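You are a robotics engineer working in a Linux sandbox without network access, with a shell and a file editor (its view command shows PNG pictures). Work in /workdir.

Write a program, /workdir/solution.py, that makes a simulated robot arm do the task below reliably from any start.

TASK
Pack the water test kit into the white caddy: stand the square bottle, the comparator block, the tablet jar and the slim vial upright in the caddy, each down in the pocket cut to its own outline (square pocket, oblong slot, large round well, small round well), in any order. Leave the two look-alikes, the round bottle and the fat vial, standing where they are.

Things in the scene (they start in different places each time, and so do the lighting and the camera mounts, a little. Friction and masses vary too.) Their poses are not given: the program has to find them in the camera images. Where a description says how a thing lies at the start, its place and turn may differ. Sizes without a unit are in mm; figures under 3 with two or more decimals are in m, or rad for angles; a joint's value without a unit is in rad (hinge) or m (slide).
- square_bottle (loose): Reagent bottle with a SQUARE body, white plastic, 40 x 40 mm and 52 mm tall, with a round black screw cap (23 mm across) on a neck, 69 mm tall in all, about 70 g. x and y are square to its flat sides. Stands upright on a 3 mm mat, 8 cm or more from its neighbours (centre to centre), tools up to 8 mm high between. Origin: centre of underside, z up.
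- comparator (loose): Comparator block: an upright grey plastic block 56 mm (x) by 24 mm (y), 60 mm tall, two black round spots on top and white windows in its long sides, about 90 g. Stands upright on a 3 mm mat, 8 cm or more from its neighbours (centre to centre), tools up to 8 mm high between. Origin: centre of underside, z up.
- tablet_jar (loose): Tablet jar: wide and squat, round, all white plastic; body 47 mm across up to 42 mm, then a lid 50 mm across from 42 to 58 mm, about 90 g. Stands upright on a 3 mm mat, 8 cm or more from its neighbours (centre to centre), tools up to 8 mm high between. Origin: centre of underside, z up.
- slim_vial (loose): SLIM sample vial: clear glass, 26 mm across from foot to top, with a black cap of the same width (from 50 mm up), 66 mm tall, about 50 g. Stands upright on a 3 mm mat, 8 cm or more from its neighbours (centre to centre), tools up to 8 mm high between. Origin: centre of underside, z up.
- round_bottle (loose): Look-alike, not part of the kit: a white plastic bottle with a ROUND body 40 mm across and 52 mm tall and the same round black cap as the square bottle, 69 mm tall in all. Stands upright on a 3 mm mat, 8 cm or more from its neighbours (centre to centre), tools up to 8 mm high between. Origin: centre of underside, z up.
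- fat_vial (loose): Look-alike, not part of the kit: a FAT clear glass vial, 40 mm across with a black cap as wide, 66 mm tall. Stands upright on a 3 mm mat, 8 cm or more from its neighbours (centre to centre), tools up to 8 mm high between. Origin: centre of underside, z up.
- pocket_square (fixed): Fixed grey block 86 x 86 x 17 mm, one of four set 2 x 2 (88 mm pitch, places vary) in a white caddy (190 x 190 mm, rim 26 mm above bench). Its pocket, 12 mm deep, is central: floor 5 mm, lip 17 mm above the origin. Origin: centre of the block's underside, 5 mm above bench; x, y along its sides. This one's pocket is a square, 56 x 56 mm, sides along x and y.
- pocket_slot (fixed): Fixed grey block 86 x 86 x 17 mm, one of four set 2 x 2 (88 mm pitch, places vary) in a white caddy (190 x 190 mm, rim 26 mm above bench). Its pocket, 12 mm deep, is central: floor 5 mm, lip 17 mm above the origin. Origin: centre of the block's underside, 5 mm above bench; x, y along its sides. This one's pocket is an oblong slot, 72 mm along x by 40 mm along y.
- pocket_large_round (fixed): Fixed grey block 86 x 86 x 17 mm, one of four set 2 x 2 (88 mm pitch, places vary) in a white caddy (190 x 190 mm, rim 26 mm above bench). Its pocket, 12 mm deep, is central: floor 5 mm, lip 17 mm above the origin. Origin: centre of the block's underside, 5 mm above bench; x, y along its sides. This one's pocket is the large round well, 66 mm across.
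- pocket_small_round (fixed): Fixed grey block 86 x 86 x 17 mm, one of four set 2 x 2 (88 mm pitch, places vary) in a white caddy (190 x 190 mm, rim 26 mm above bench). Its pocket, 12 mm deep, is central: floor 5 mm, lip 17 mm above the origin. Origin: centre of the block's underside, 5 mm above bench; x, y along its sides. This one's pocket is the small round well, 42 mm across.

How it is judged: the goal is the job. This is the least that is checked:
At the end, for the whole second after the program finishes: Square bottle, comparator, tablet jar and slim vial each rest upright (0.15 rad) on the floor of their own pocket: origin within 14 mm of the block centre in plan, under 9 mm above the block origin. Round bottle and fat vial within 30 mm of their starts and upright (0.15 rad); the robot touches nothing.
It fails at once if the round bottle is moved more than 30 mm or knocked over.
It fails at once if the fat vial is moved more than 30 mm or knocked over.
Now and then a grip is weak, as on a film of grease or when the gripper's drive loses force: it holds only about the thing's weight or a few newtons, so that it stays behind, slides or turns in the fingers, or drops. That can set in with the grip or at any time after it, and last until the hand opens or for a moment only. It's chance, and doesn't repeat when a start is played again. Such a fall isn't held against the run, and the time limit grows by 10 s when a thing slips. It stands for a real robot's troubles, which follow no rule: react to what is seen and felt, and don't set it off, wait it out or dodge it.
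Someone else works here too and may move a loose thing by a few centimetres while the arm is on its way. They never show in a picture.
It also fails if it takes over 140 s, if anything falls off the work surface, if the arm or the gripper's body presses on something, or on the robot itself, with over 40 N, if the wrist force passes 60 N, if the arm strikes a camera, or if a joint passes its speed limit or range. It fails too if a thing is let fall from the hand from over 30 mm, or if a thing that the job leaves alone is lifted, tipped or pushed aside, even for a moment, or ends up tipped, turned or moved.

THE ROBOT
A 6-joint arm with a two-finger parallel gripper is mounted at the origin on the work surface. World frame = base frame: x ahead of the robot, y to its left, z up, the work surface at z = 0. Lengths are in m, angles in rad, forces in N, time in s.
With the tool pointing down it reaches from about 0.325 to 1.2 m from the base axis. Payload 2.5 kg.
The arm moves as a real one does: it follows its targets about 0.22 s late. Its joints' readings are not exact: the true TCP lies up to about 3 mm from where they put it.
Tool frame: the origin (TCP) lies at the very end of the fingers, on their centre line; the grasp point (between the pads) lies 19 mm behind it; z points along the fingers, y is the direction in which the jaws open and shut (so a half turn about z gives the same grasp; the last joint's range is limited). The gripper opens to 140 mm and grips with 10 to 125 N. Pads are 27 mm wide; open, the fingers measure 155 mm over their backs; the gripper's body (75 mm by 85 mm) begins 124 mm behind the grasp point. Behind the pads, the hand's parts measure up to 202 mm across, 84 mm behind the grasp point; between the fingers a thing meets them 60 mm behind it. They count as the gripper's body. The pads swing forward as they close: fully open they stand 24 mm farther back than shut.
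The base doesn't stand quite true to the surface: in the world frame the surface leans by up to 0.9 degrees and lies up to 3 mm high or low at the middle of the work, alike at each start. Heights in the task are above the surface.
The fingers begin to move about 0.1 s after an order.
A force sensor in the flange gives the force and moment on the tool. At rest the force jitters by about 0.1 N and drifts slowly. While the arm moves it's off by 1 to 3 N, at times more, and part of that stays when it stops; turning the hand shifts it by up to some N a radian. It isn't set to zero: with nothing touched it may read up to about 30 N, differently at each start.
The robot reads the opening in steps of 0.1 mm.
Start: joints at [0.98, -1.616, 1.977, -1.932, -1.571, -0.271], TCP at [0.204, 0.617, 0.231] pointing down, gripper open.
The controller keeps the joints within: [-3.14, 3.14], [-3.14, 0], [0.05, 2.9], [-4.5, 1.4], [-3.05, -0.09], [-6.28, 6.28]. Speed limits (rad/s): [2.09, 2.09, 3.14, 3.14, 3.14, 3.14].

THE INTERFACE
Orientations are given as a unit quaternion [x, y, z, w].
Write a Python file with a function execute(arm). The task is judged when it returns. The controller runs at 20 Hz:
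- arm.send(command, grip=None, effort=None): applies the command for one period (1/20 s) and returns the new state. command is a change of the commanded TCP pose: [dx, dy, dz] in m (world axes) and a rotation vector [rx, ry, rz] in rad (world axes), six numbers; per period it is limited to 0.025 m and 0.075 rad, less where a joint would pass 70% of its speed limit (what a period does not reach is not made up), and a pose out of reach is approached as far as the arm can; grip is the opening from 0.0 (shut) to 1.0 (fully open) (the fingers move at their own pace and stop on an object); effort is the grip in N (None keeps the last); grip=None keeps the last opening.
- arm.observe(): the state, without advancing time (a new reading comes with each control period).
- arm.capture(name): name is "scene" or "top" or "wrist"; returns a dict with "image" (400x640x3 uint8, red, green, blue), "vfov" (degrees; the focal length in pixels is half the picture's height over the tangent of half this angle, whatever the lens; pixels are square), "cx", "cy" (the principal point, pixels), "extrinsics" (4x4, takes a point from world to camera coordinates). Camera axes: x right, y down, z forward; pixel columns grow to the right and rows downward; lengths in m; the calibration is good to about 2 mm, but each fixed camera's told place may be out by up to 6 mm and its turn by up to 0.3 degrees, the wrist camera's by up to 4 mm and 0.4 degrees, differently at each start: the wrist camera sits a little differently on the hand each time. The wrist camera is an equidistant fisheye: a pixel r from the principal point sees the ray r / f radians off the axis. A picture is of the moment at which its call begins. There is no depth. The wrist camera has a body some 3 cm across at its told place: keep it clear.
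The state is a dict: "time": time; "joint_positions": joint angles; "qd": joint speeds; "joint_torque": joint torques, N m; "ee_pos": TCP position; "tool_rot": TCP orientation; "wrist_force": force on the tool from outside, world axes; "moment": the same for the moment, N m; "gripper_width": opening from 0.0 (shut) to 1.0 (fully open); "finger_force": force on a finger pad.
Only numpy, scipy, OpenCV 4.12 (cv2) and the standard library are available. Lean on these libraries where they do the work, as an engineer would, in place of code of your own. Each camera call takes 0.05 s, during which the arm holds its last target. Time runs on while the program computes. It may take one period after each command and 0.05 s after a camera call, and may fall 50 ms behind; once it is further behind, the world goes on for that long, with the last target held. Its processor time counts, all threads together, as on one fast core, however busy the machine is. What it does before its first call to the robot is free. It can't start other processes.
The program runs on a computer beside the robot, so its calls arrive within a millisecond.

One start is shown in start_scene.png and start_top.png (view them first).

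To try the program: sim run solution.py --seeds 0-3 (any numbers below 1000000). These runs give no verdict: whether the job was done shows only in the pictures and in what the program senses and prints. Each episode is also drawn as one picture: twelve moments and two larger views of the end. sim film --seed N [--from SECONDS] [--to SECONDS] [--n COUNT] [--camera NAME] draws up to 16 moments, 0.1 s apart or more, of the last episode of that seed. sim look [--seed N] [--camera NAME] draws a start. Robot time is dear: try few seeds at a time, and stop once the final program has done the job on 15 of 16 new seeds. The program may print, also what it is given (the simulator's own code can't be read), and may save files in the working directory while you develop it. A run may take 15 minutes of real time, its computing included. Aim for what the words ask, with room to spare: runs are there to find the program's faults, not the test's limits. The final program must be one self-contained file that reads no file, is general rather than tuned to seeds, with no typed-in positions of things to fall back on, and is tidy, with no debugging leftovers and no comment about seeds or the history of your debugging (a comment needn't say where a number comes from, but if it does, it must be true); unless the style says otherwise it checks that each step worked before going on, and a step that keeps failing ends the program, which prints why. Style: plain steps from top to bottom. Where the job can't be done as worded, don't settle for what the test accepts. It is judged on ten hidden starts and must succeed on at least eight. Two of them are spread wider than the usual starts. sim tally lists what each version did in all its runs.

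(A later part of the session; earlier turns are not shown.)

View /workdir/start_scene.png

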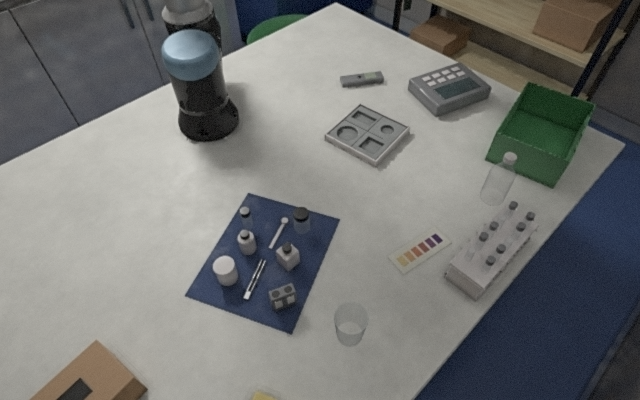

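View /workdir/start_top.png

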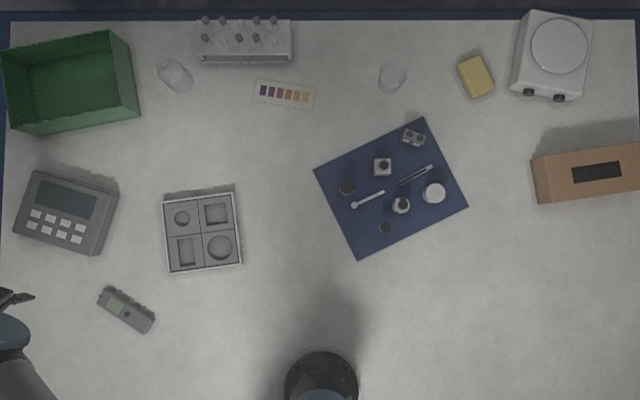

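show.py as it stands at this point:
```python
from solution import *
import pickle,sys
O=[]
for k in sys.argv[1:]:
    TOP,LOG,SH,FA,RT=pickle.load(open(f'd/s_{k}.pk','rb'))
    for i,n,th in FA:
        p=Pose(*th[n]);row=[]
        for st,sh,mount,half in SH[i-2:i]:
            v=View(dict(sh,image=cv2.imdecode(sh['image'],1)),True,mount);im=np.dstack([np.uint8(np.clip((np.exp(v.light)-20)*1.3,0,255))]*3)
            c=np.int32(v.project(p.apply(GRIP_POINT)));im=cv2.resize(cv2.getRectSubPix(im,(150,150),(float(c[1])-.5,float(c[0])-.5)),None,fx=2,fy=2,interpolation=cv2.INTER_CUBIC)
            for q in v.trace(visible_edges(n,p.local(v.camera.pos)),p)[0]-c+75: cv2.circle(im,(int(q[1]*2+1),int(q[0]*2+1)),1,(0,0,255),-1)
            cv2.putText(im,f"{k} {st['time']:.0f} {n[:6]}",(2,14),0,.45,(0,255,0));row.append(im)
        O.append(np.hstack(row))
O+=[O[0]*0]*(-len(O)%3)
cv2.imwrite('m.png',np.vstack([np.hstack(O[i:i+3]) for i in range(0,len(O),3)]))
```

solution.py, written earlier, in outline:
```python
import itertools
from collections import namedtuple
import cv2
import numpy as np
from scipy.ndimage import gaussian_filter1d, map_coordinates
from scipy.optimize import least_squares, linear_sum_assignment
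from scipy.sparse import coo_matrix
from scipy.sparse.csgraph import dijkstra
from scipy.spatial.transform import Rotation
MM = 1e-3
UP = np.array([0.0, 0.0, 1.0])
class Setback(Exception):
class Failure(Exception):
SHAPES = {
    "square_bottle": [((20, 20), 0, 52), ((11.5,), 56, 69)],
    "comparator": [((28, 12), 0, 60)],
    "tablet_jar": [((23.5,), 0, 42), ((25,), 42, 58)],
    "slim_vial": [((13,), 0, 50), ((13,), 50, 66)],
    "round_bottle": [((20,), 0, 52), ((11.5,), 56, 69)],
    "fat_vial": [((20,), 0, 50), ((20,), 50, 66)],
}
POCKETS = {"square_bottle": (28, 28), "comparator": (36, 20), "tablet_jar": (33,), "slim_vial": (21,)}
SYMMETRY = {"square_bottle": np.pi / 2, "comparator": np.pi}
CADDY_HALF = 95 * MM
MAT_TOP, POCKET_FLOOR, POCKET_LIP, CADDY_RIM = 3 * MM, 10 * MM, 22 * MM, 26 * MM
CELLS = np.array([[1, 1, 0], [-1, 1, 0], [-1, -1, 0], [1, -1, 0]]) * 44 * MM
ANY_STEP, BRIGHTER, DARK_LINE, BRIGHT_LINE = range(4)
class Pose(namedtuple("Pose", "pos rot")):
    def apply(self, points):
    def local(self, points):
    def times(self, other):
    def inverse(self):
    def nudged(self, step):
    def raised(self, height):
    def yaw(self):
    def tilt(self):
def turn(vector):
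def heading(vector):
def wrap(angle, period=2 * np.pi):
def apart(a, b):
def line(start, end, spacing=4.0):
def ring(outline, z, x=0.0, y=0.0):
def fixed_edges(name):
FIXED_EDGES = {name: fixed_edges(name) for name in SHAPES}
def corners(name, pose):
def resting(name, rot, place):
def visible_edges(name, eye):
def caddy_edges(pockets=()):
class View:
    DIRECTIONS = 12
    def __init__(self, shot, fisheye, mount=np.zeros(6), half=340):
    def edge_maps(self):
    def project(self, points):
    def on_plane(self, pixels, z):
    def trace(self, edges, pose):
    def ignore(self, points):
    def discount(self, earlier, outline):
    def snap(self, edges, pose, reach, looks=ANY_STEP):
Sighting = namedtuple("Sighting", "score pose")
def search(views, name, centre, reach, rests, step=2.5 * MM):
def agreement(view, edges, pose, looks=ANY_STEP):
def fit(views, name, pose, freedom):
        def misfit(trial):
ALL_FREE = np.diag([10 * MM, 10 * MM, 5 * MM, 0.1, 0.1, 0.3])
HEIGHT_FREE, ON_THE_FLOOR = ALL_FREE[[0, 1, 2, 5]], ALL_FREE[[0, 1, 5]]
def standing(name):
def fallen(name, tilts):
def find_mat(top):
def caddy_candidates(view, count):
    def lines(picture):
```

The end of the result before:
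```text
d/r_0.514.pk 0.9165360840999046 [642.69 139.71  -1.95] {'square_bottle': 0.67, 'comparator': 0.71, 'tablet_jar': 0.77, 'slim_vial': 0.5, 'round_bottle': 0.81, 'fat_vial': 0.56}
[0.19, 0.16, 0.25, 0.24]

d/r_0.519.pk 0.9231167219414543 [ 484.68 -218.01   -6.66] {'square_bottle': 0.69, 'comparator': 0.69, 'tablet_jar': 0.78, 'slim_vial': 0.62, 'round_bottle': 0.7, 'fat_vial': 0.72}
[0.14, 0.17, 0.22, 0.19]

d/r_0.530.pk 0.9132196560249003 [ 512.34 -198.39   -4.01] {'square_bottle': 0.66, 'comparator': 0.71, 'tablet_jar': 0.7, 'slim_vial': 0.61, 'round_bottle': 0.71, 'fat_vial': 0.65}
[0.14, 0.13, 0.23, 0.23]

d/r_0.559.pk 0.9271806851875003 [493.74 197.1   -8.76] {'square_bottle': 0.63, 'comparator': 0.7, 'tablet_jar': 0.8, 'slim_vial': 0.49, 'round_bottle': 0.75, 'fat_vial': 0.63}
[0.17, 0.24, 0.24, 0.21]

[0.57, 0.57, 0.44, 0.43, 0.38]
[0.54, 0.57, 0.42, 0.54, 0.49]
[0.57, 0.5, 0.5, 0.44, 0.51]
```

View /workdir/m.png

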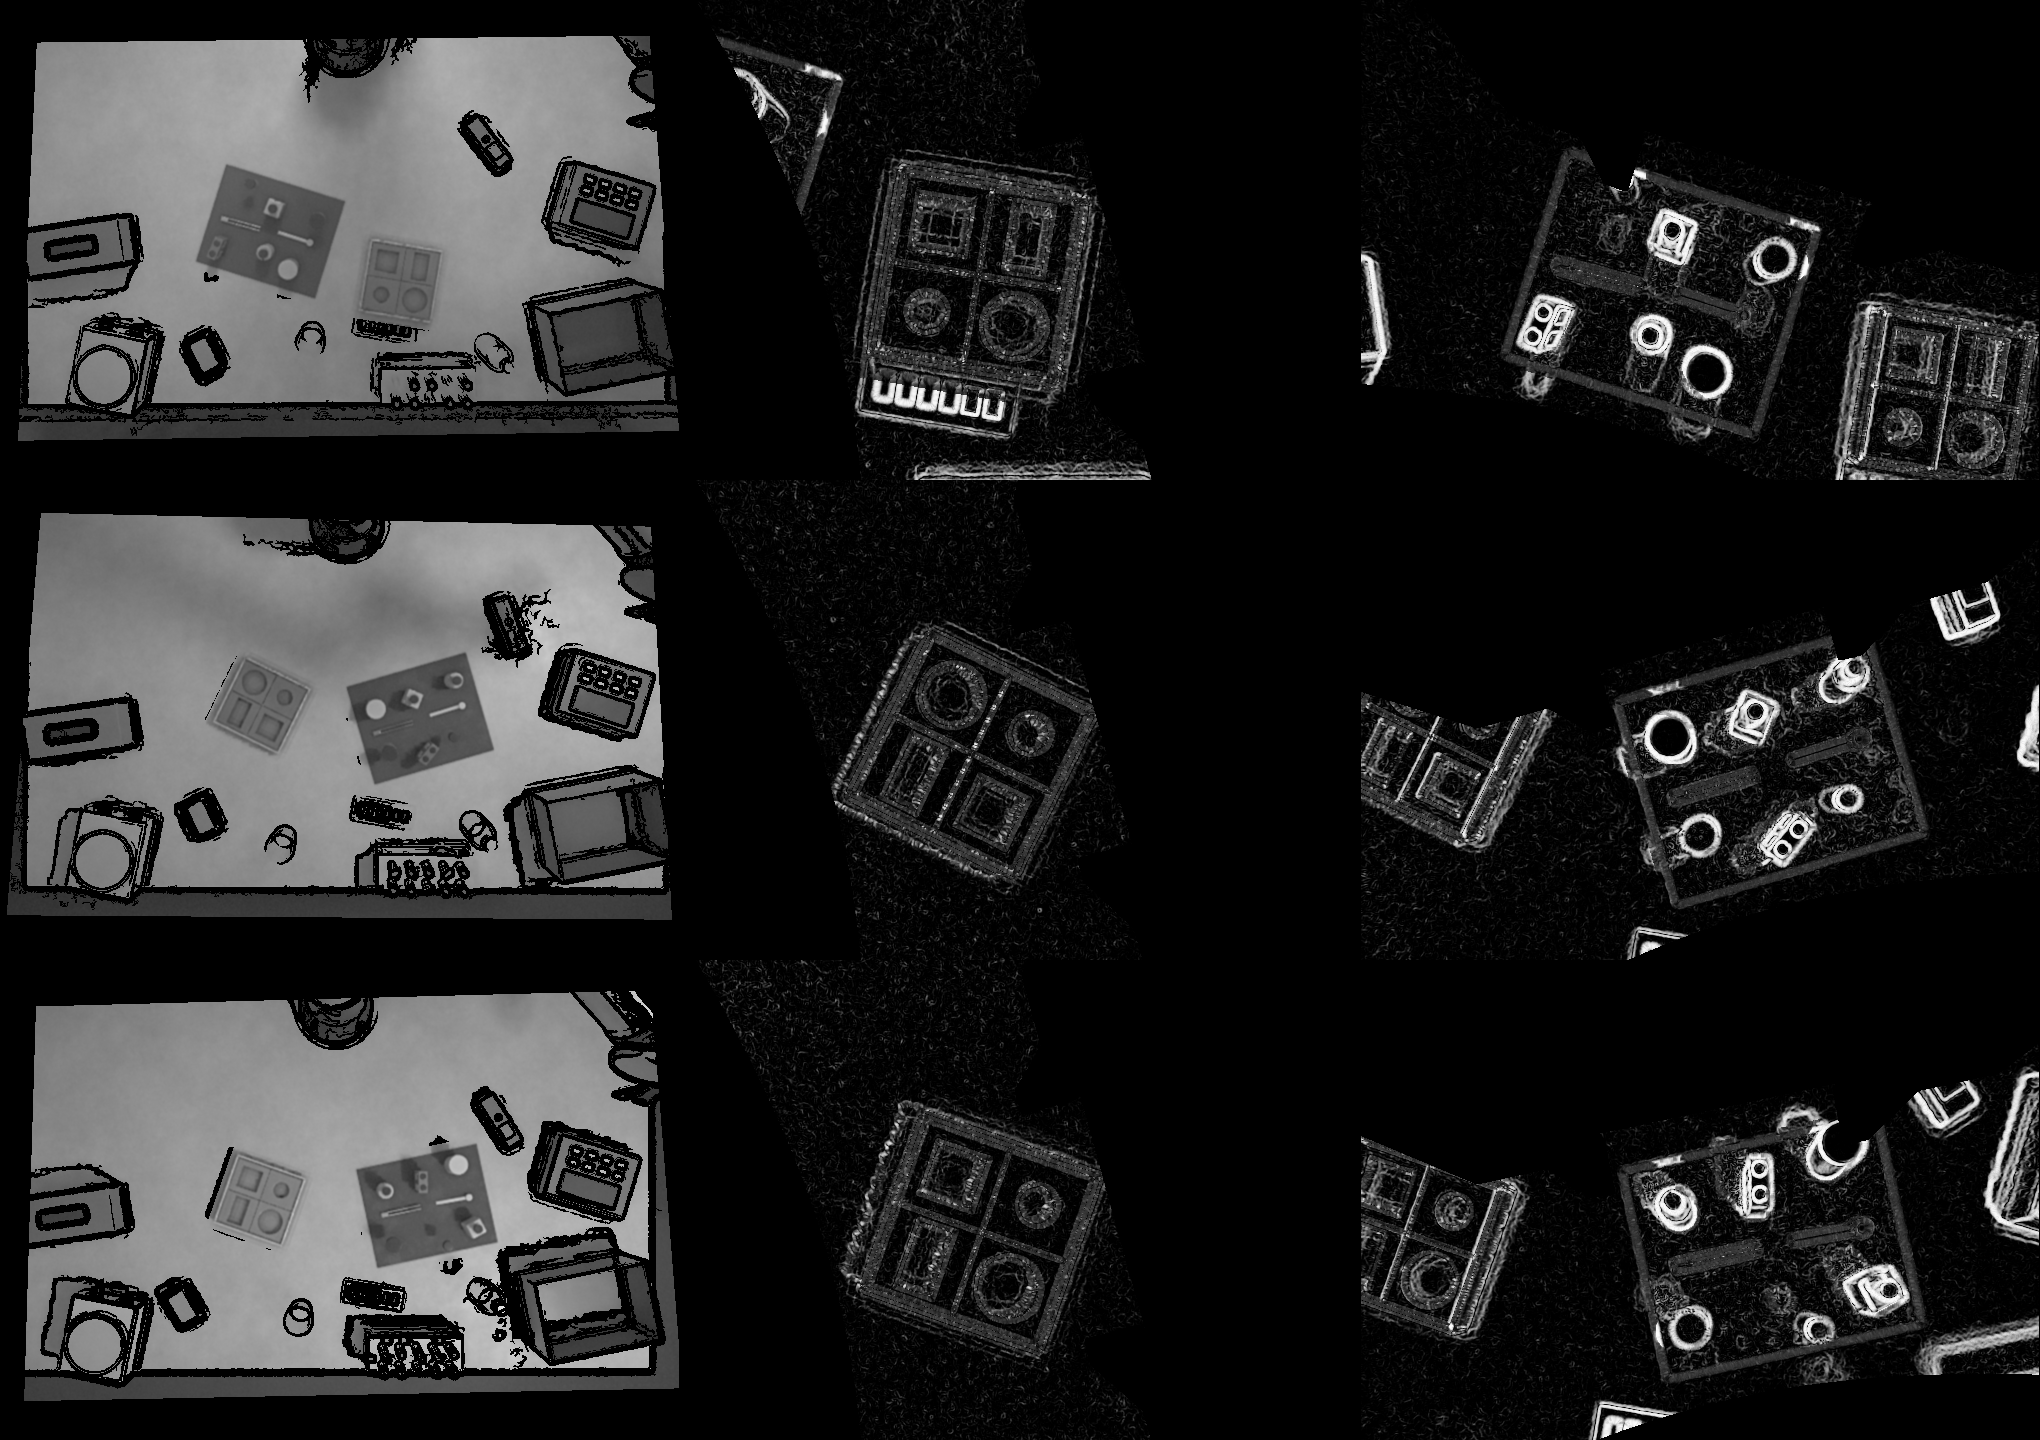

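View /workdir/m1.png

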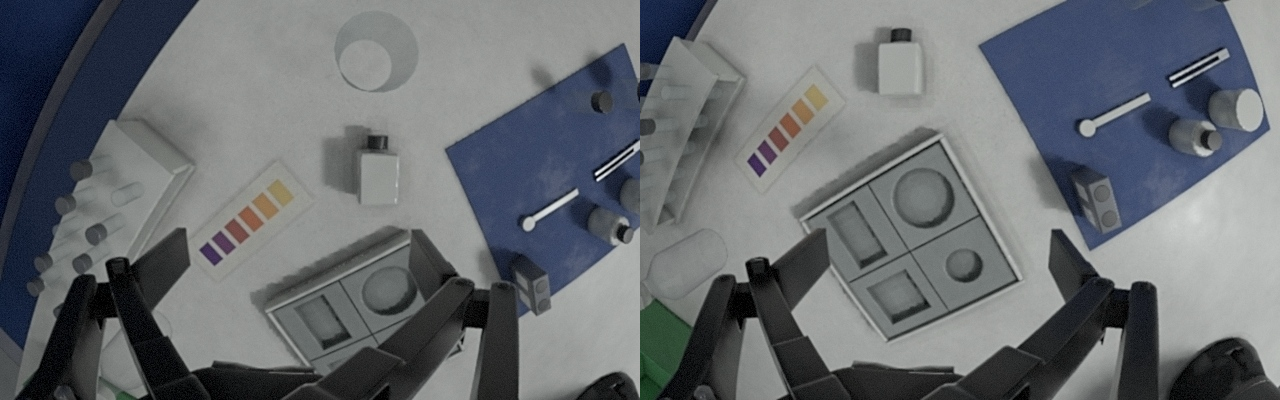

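```bash
cd /workdir; rm d/s_*; (sim run lie.py --seeds 11; sim run cad.py --seeds 14-16) | tee out.txt; python3 show.py $(grep -oP '^\s+log \K.*' out.txt)
```

View /workdir/m.png

```text
seed 11: ran (102.02 s, 3.67 s of it while the program computed)
  peaks (forces smoothed over 0.04 s; joint_speed as a share of its limit): {'wrist_N': 19.18, 'joint_speed': 0.61}
  printed:
      6.2 caddy 0.95 [ 0.5673  0.1081 -0.0077]
      9.1 mat {'square_bottle': 0.71, 'comparator': 0.66, 'tablet_jar': 0.75, 'slim_vial': 0.64, 'round_bottle': 0.7, 'fat_vial': 0.66}
      20.6 down square_bottle 3.5 slide 0 weak False
      24.5 upset square_bottle
      26.8    rest 0.44 [676.2 -17.7  10.7] tilt 1.57 yaw -0.79
      26.8    rest 0.38 [673.8 -19.7  14.6] tilt 1.40 yaw -0.92
      26.8 found square_bottle [676.2 -17.7  10.7] tilt 1.57 yaw -0.79 0.44
      34.2 down square_bottle -0.3 slide 0 weak True
    square_bottle: the grip gave way on lifting
      37.7    rest 0.45 [676.1 -17.5  12.3] tilt 1.57 yaw -0.78
      37.7    rest 0.35 [677.3 -17.1  16.4] tilt 1.36 yaw -0.90
      37.7 found square_bottle [676.1 -17.5  12.3] tilt 1.57 yaw -0.78 0.39
      49.2 down square_bottle -0.7 slide 0 weak False
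      57.8 slide 6 ff 21.1
      59.8 down square_bottle 7.1 slide 6 weak False
      64.0 moved square_bottle 7.8
      72.6 down square_bottle -0.7 slide 0 weak False
      74.1 seat square_bottle True 0.68 0.4
    square_bottle: in its pocket
    harness it dropped while being turned
      84.6 upset tablet_jar
      86.9    rest 0.53 [ 237.3 -413.2  -10. ] tilt 0.00 yaw 0.11
      86.9    rest 0.49 [ 229.3 -401.8   -3.4] tilt 0.23 yaw -1.20
      86.9 found tablet_jar [ 237.3 -413.2  -10. ] tilt 0.00 yaw 0.11 0.49
      99.2 down tablet_jar -0.2 slide 0 weak False
      100.7 seat tablet_jar True 0.66 0.3
    tablet_jar: in its pocket
    log 0.567_0.108
seed 11 drawn, picture: /workdir/pics/film_16_11.png
1 run
seed 14: ran (105.85 s, 5.05 s of it while the program computed)
  peaks (forces smoothed over 0.04 s; joint_speed as a share of its limit): {'wrist_N': 19.49, 'joint_speed': 0.45}
  printed:
      7.0 caddy 0.94 [ 0.5936 -0.2174 -0.0038]
      10.4 mat {'square_bottle': 0.67, 'comparator': 0.7, 'tablet_jar': 0.72, 'slim_vial': 0.63, 'round_bottle': 0.67, 'fat_vial': 0.66}
      21.8 upset square_bottle
      24.1    rest 0.36 [ 547.9 -260.2    7. ] tilt 0.00 yaw 1.41
      24.1    rest 0.47 [ 573.1 -266.1   13. ] tilt 0.43 yaw 2.94
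      24.1 found square_bottle [ 573.1 -266.1   13. ] tilt 0.43 yaw 2.94 0.47
      26.7 moved square_bottle 2.2
      37.1 down square_bottle -0.5 slide 0 weak False
      41.8 moved square_bottle 2.3
      48.3 down square_bottle 0.7 slide 0 weak False
      49.7 seat square_bottle True 0.65 1.1
    square_bottle: in its pocket
      61.4 upset slim_vial
      63.7    rest 0.23 [ 607.6 -159.9   14.8] tilt 1.57 yaw 0.01
      63.7    rest 0.31 [ 611.8 -166.1   15.9] tilt 1.18 yaw 0.01
      66.7    rest 0.31 [ 807.4 -393.5   16.1] tilt 1.57 yaw -2.24
      66.7 found slim_vial [ 611.8 -166.1   15.9] tilt 1.18 yaw 0.01 0.31
      80.3 down slim_vial 0.4 slide 0 weak False
      90.2 down slim_vial 2.8 slide 0 weak False
      94.6 moved slim_vial 3.5
      102.8 down slim_vial -5.0 slide 0 weak False
      104.4 seat slim_vial True 0.51 1.1
    slim_vial: in its pocket
    log 0.594_-0.217
seed 15: ran (119.12 s, 4.02 s of it while the program computed)
  peaks (forces smoothed over 0.04 s; joint_speed as a share of its limit): {'wrist_N': 34.63, 'joint_speed': 0.57}
  printed:
      5.7 caddy 0.95 [ 0.4501  0.2989 -0.0038]
      9.0 mat {'square_bottle': 0.71, 'comparator': 0.7, 'tablet_jar': 0.8, 'slim_vial': 0.61, 'round_bottle': 0.72, 'fat_vial': 0.6}
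      20.7 upset tablet_jar
      23.0    rest 0.35 [407.5 243.2  39.6] tilt 1.57 yaw 1.89
      23.0    rest 0.54 [405.4 250.5  31.4] tilt 1.24 yaw 1.67
      23.0 found tablet_jar [405.4 250.5  31.4] tilt 1.24 yaw 1.67 0.54
      35.7 down tablet_jar 2.3 slide 0 weak False
      45.9 down tablet_jar 0.4 slide 0 weak False
      50.3 moved tablet_jar 2.1
      58.2 down tablet_jar 1.6 slide 0 weak False
      59.6 seat tablet_jar True 0.73 0.9
    tablet_jar: in its pocket
      72.4 upset comparator
      74.7    rest 0.47 [505.6 276.2  32.1] tilt 1.57 yaw -2.79
      74.7    rest 0.43 [504.5 278.1  27.1] tilt 1.43 yaw -2.79
      74.7 found comparator [505.6 276.2  32.1] tilt 1.57 yaw -2.79 0.46
      89.6 down comparator -1.4 slide 0 weak False
      100.5 down comparator -1.8 slide 0 weak False
      116.2 down comparator 3.0 slide 0 weak False
      117.7 seat comparator True 0.4 3.4
    comparator: in its pocket
    log 0.450_0.299
seed 16: stopped at 50.51 s: the program stopped with an error, or used up its computing time (50.51 s, 6.06 s of it while the program computed)
  peaks (forces smoothed over 0.04 s; joint_speed as a share of its limit): {'wrist_N': 3.97, 'joint_speed': 0.46}
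  printed:
    Traceback (most recent call last):
      File "/workdir/cad.py", line 1063, in execute
        try:_ex(arm)
            ~~~^^^^^
      File "/workdir/cad.py", line 1098, in _ex
        find_again(robot,bench,name);pack(robot,bench,name)
                                     ~~~~^^^^^^^^^^^^^^^^^^
      File "/workdir/cad.py", line 978, in pack
        stand_up(robot, bench, name)
        ~~~~~~~~^^^^^^^^^^^^^^^^^^^^
      File "/workdir/cad.py", line 927, in stand_up
        carry(robot, bench, grip, spot, swing)
        ~~~~~^^^^^^^^^^^^^^^^^^^^^^^^^^^^^^^^^
      File "/workdir/cad.py", line 904, in carry
        if not robot.move(Pose(path[-1], turn(swing * UP) @ start.rot), 0.2, 1.0, path[1:-1], must_stop):
               ~~~~~~~~~~^^^^^^^^^^^^^^^^^^^^^^^^^^^^^^^^^^^^^^^^^^^^^^^^^^^^^^^^^^^^^^^^^^^^^^^^^^^^^^^
      File "/workdir/cad.py", line 578, in move
        if stop():
           ~~~~^^
      File "/workdir/cad.py", line 902, in must_stop
        return grip.lost() or bumped() or (failing and bench.off_everything(robot.pose.pos, grip.name) > radius)
                                                       ~~~~~~~~~~~~~~~~~~~~^^^^^^^^^^^^^^^^^^^^^^^^^^^
      File "/workdir/cad.py", line 475, in off_everything
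        return np.min([self.off_mat(points), self.off_caddy(points), self.off_clutter(points),
                                                                     ~~~~~~~~~~~~~~~~^^^^^^^^
      File "/workdir/cad.py", line 465, in off_clutter
        return map_coordinates(self.clutter, np.moveaxis(self.top.project(points * [1, 1, 0]), -1, 0), order=1)
    RuntimeError: input and output rank must be > 0
      6.9 caddy 0.94 [ 0.5732 -0.1753 -0.0028]
      10.0 mat {'square_bottle': 0.74, 'comparator': 0.7, 'tablet_jar': 0.79, 'slim_vial': 0.54, 'round_bottle': 0.71, 'fat_vial': 0.68}
      21.5 upset comparator
      23.8    rest 0.34 [ 632.2 -193.8   17.6] tilt 0.00 yaw 2.49
      23.8    rest 0.4 [ 643.9 -205.2   17.5] tilt 0.27 yaw 2.42
      23.8 found comparator [ 643.9 -205.2   17.5] tilt 0.27 yaw 2.42 0.4
    comparator: it is not where it was last seen
      30.5    rest 0.3 [ 630.9 -195.5   19.3] tilt 0.00 yaw 2.65
      30.5    rest 0.54 [ 641.6 -207.    18. ] tilt 0.27 yaw 2.49
      30.5 found comparator [ 641.6 -207.    18. ] tilt 0.27 yaw 2.49 0.54
      39.5 down comparator -5.0 slide 0 weak True
    comparator: the grip gave way on lifting
      42.9    rest 0.29 [ 638.2 -193.    19.3] tilt 0.00 yaw 2.52
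      42.9    rest 0.46 [ 649.9 -202.2   17. ] tilt 0.26 yaw 2.43
      42.9 found comparator [ 649.9 -202.2   17. ] tilt 0.26 yaw 2.43 0.46
    log 0.573_-0.175
seed 14 drawn, picture: /workdir/pics/film_19_14.png
seed 15 drawn, picture: /workdir/pics/film_19_15.png
seed 16 drawn, picture: /workdir/pics/film_19_16.png
3 run
```

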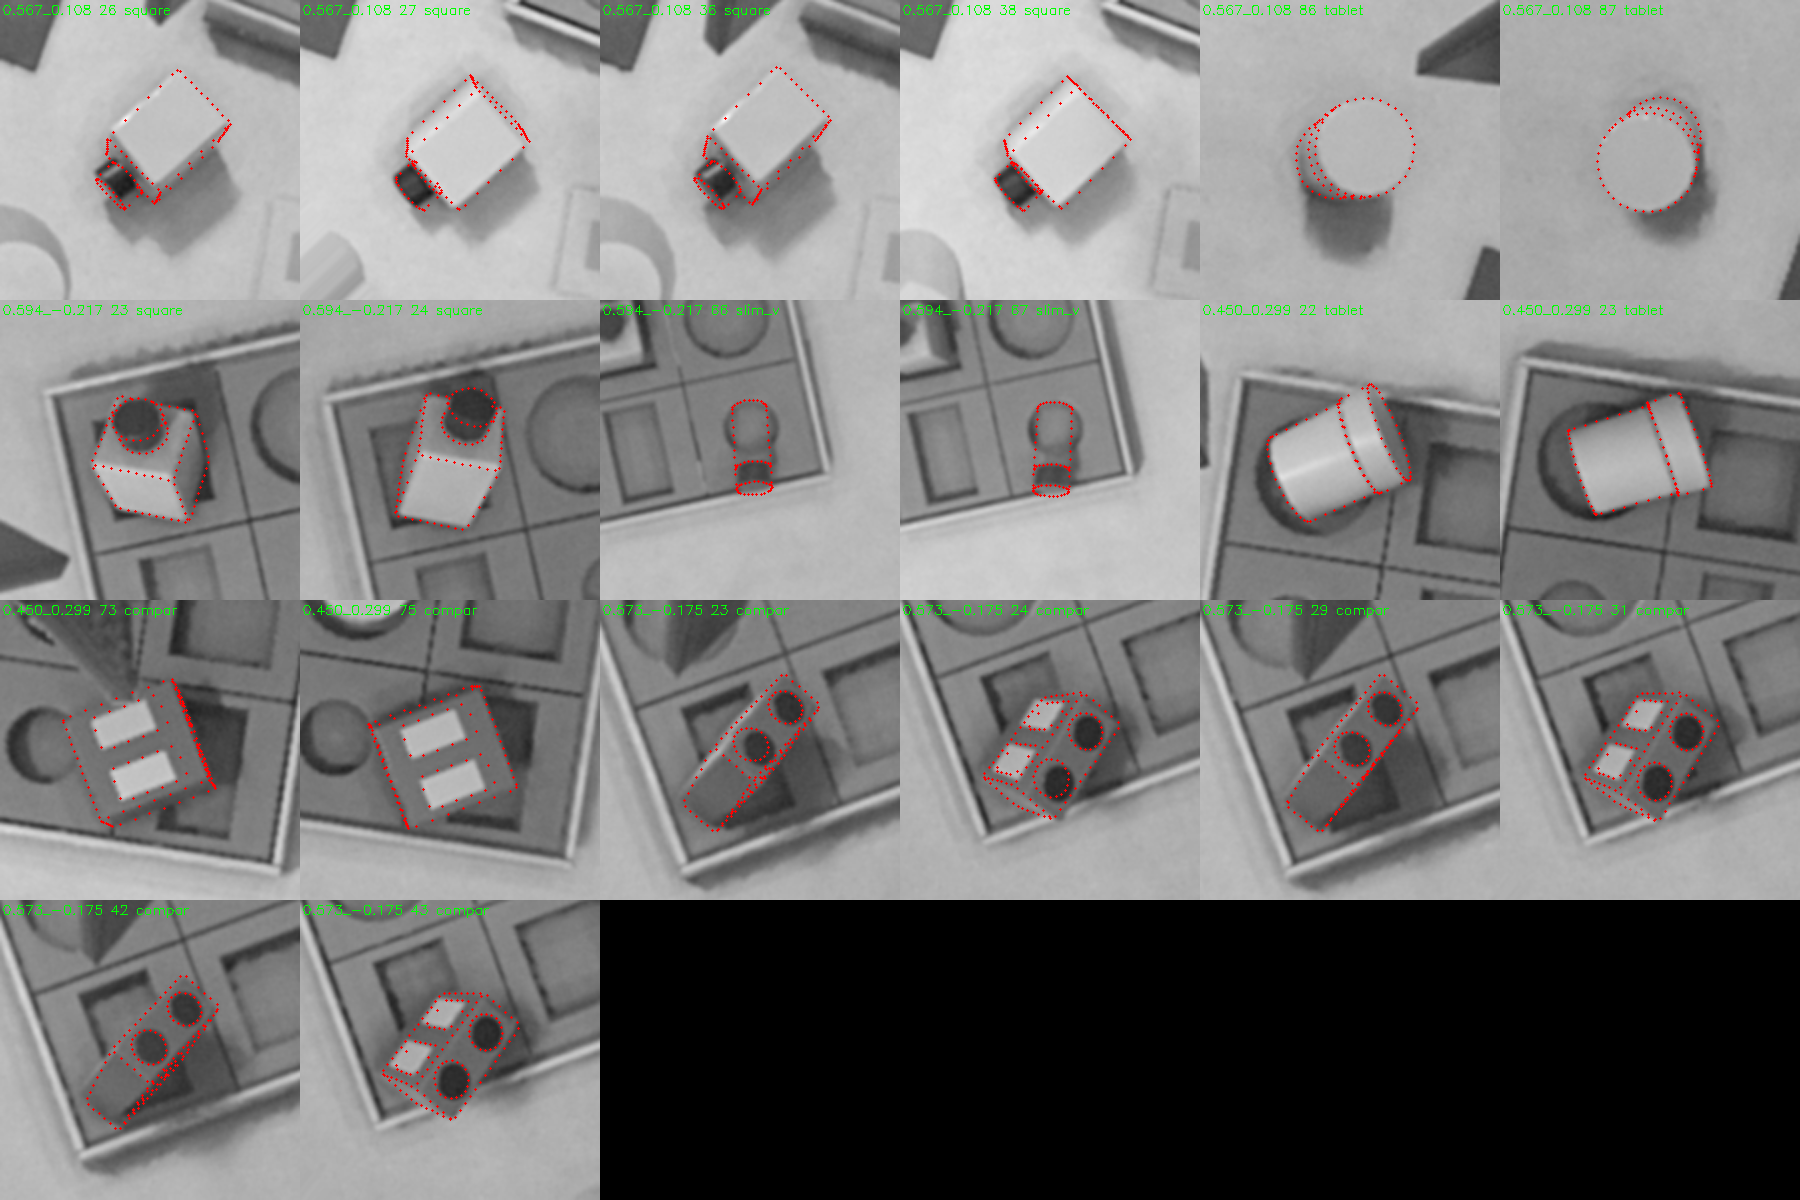

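```bash
cd /workdir; cat > t5.py <<'E'
from solution import *
import pickle
TOP,LOG,SH,FA,RT=pickle.load(open('d/s_0.450_0.299.pk','rb'))
i,n,th=FA[1];p=Pose(*th[n]);O=[]
for st,sh,m,h in SH[i-2:i+3]:
    v=View(dict(sh,image=cv2.imdecode(sh['image'],1)),True,m)
    y=np.sign(p.local(v.camera.pos)[1])*12
    Z,X=np.mgrid[70:-10:-.25,-40:40:.25];q=v.project(p.apply(np.dstack([X,X*0+y,Z])*MM)).astype('f4')
    g=cv2.remap(np.exp(v.light)-20,q[...,1],q[...,0],cv2.INTER_CUBIC);O.append(np.uint8(np.clip(g*1.5,0,255)))
    print([float(Z[k,0]) for k in np.nonzero(np.diff(g[:,216]>(g[160,216]+g[160,160])/2))[0]],[float(X[0,k]) for k in np.nonzero(np.diff(g[160]>(g[160,216]+g[160,160])/2))[0]])
im=cv2.imdecode(SH[-1][1]['image'],1).mean(2)[100:260,200:440].astype('u1');im=cv2.resize(im,(480,320))
cv2.imwrite('m.png',np.hstack(O[:4]+[im]))
E
python3 t5.py
```

View /workdir/m.png

```text
[43.75, 13.0] [-22.25, -5.5, 6.0, 22.25]
[43.75, 13.5] [-22.75, -6.5, 5.5, 21.5]
[43.75, 13.75] [-22.75, -5.75, 6.0, 22.25]
[43.75, 13.5] [-22.0, -5.5, 6.0, 22.25]
[43.75, 13.25, 2.0, 0.75] [-22.0, -5.75, 6.25, 22.25]
```

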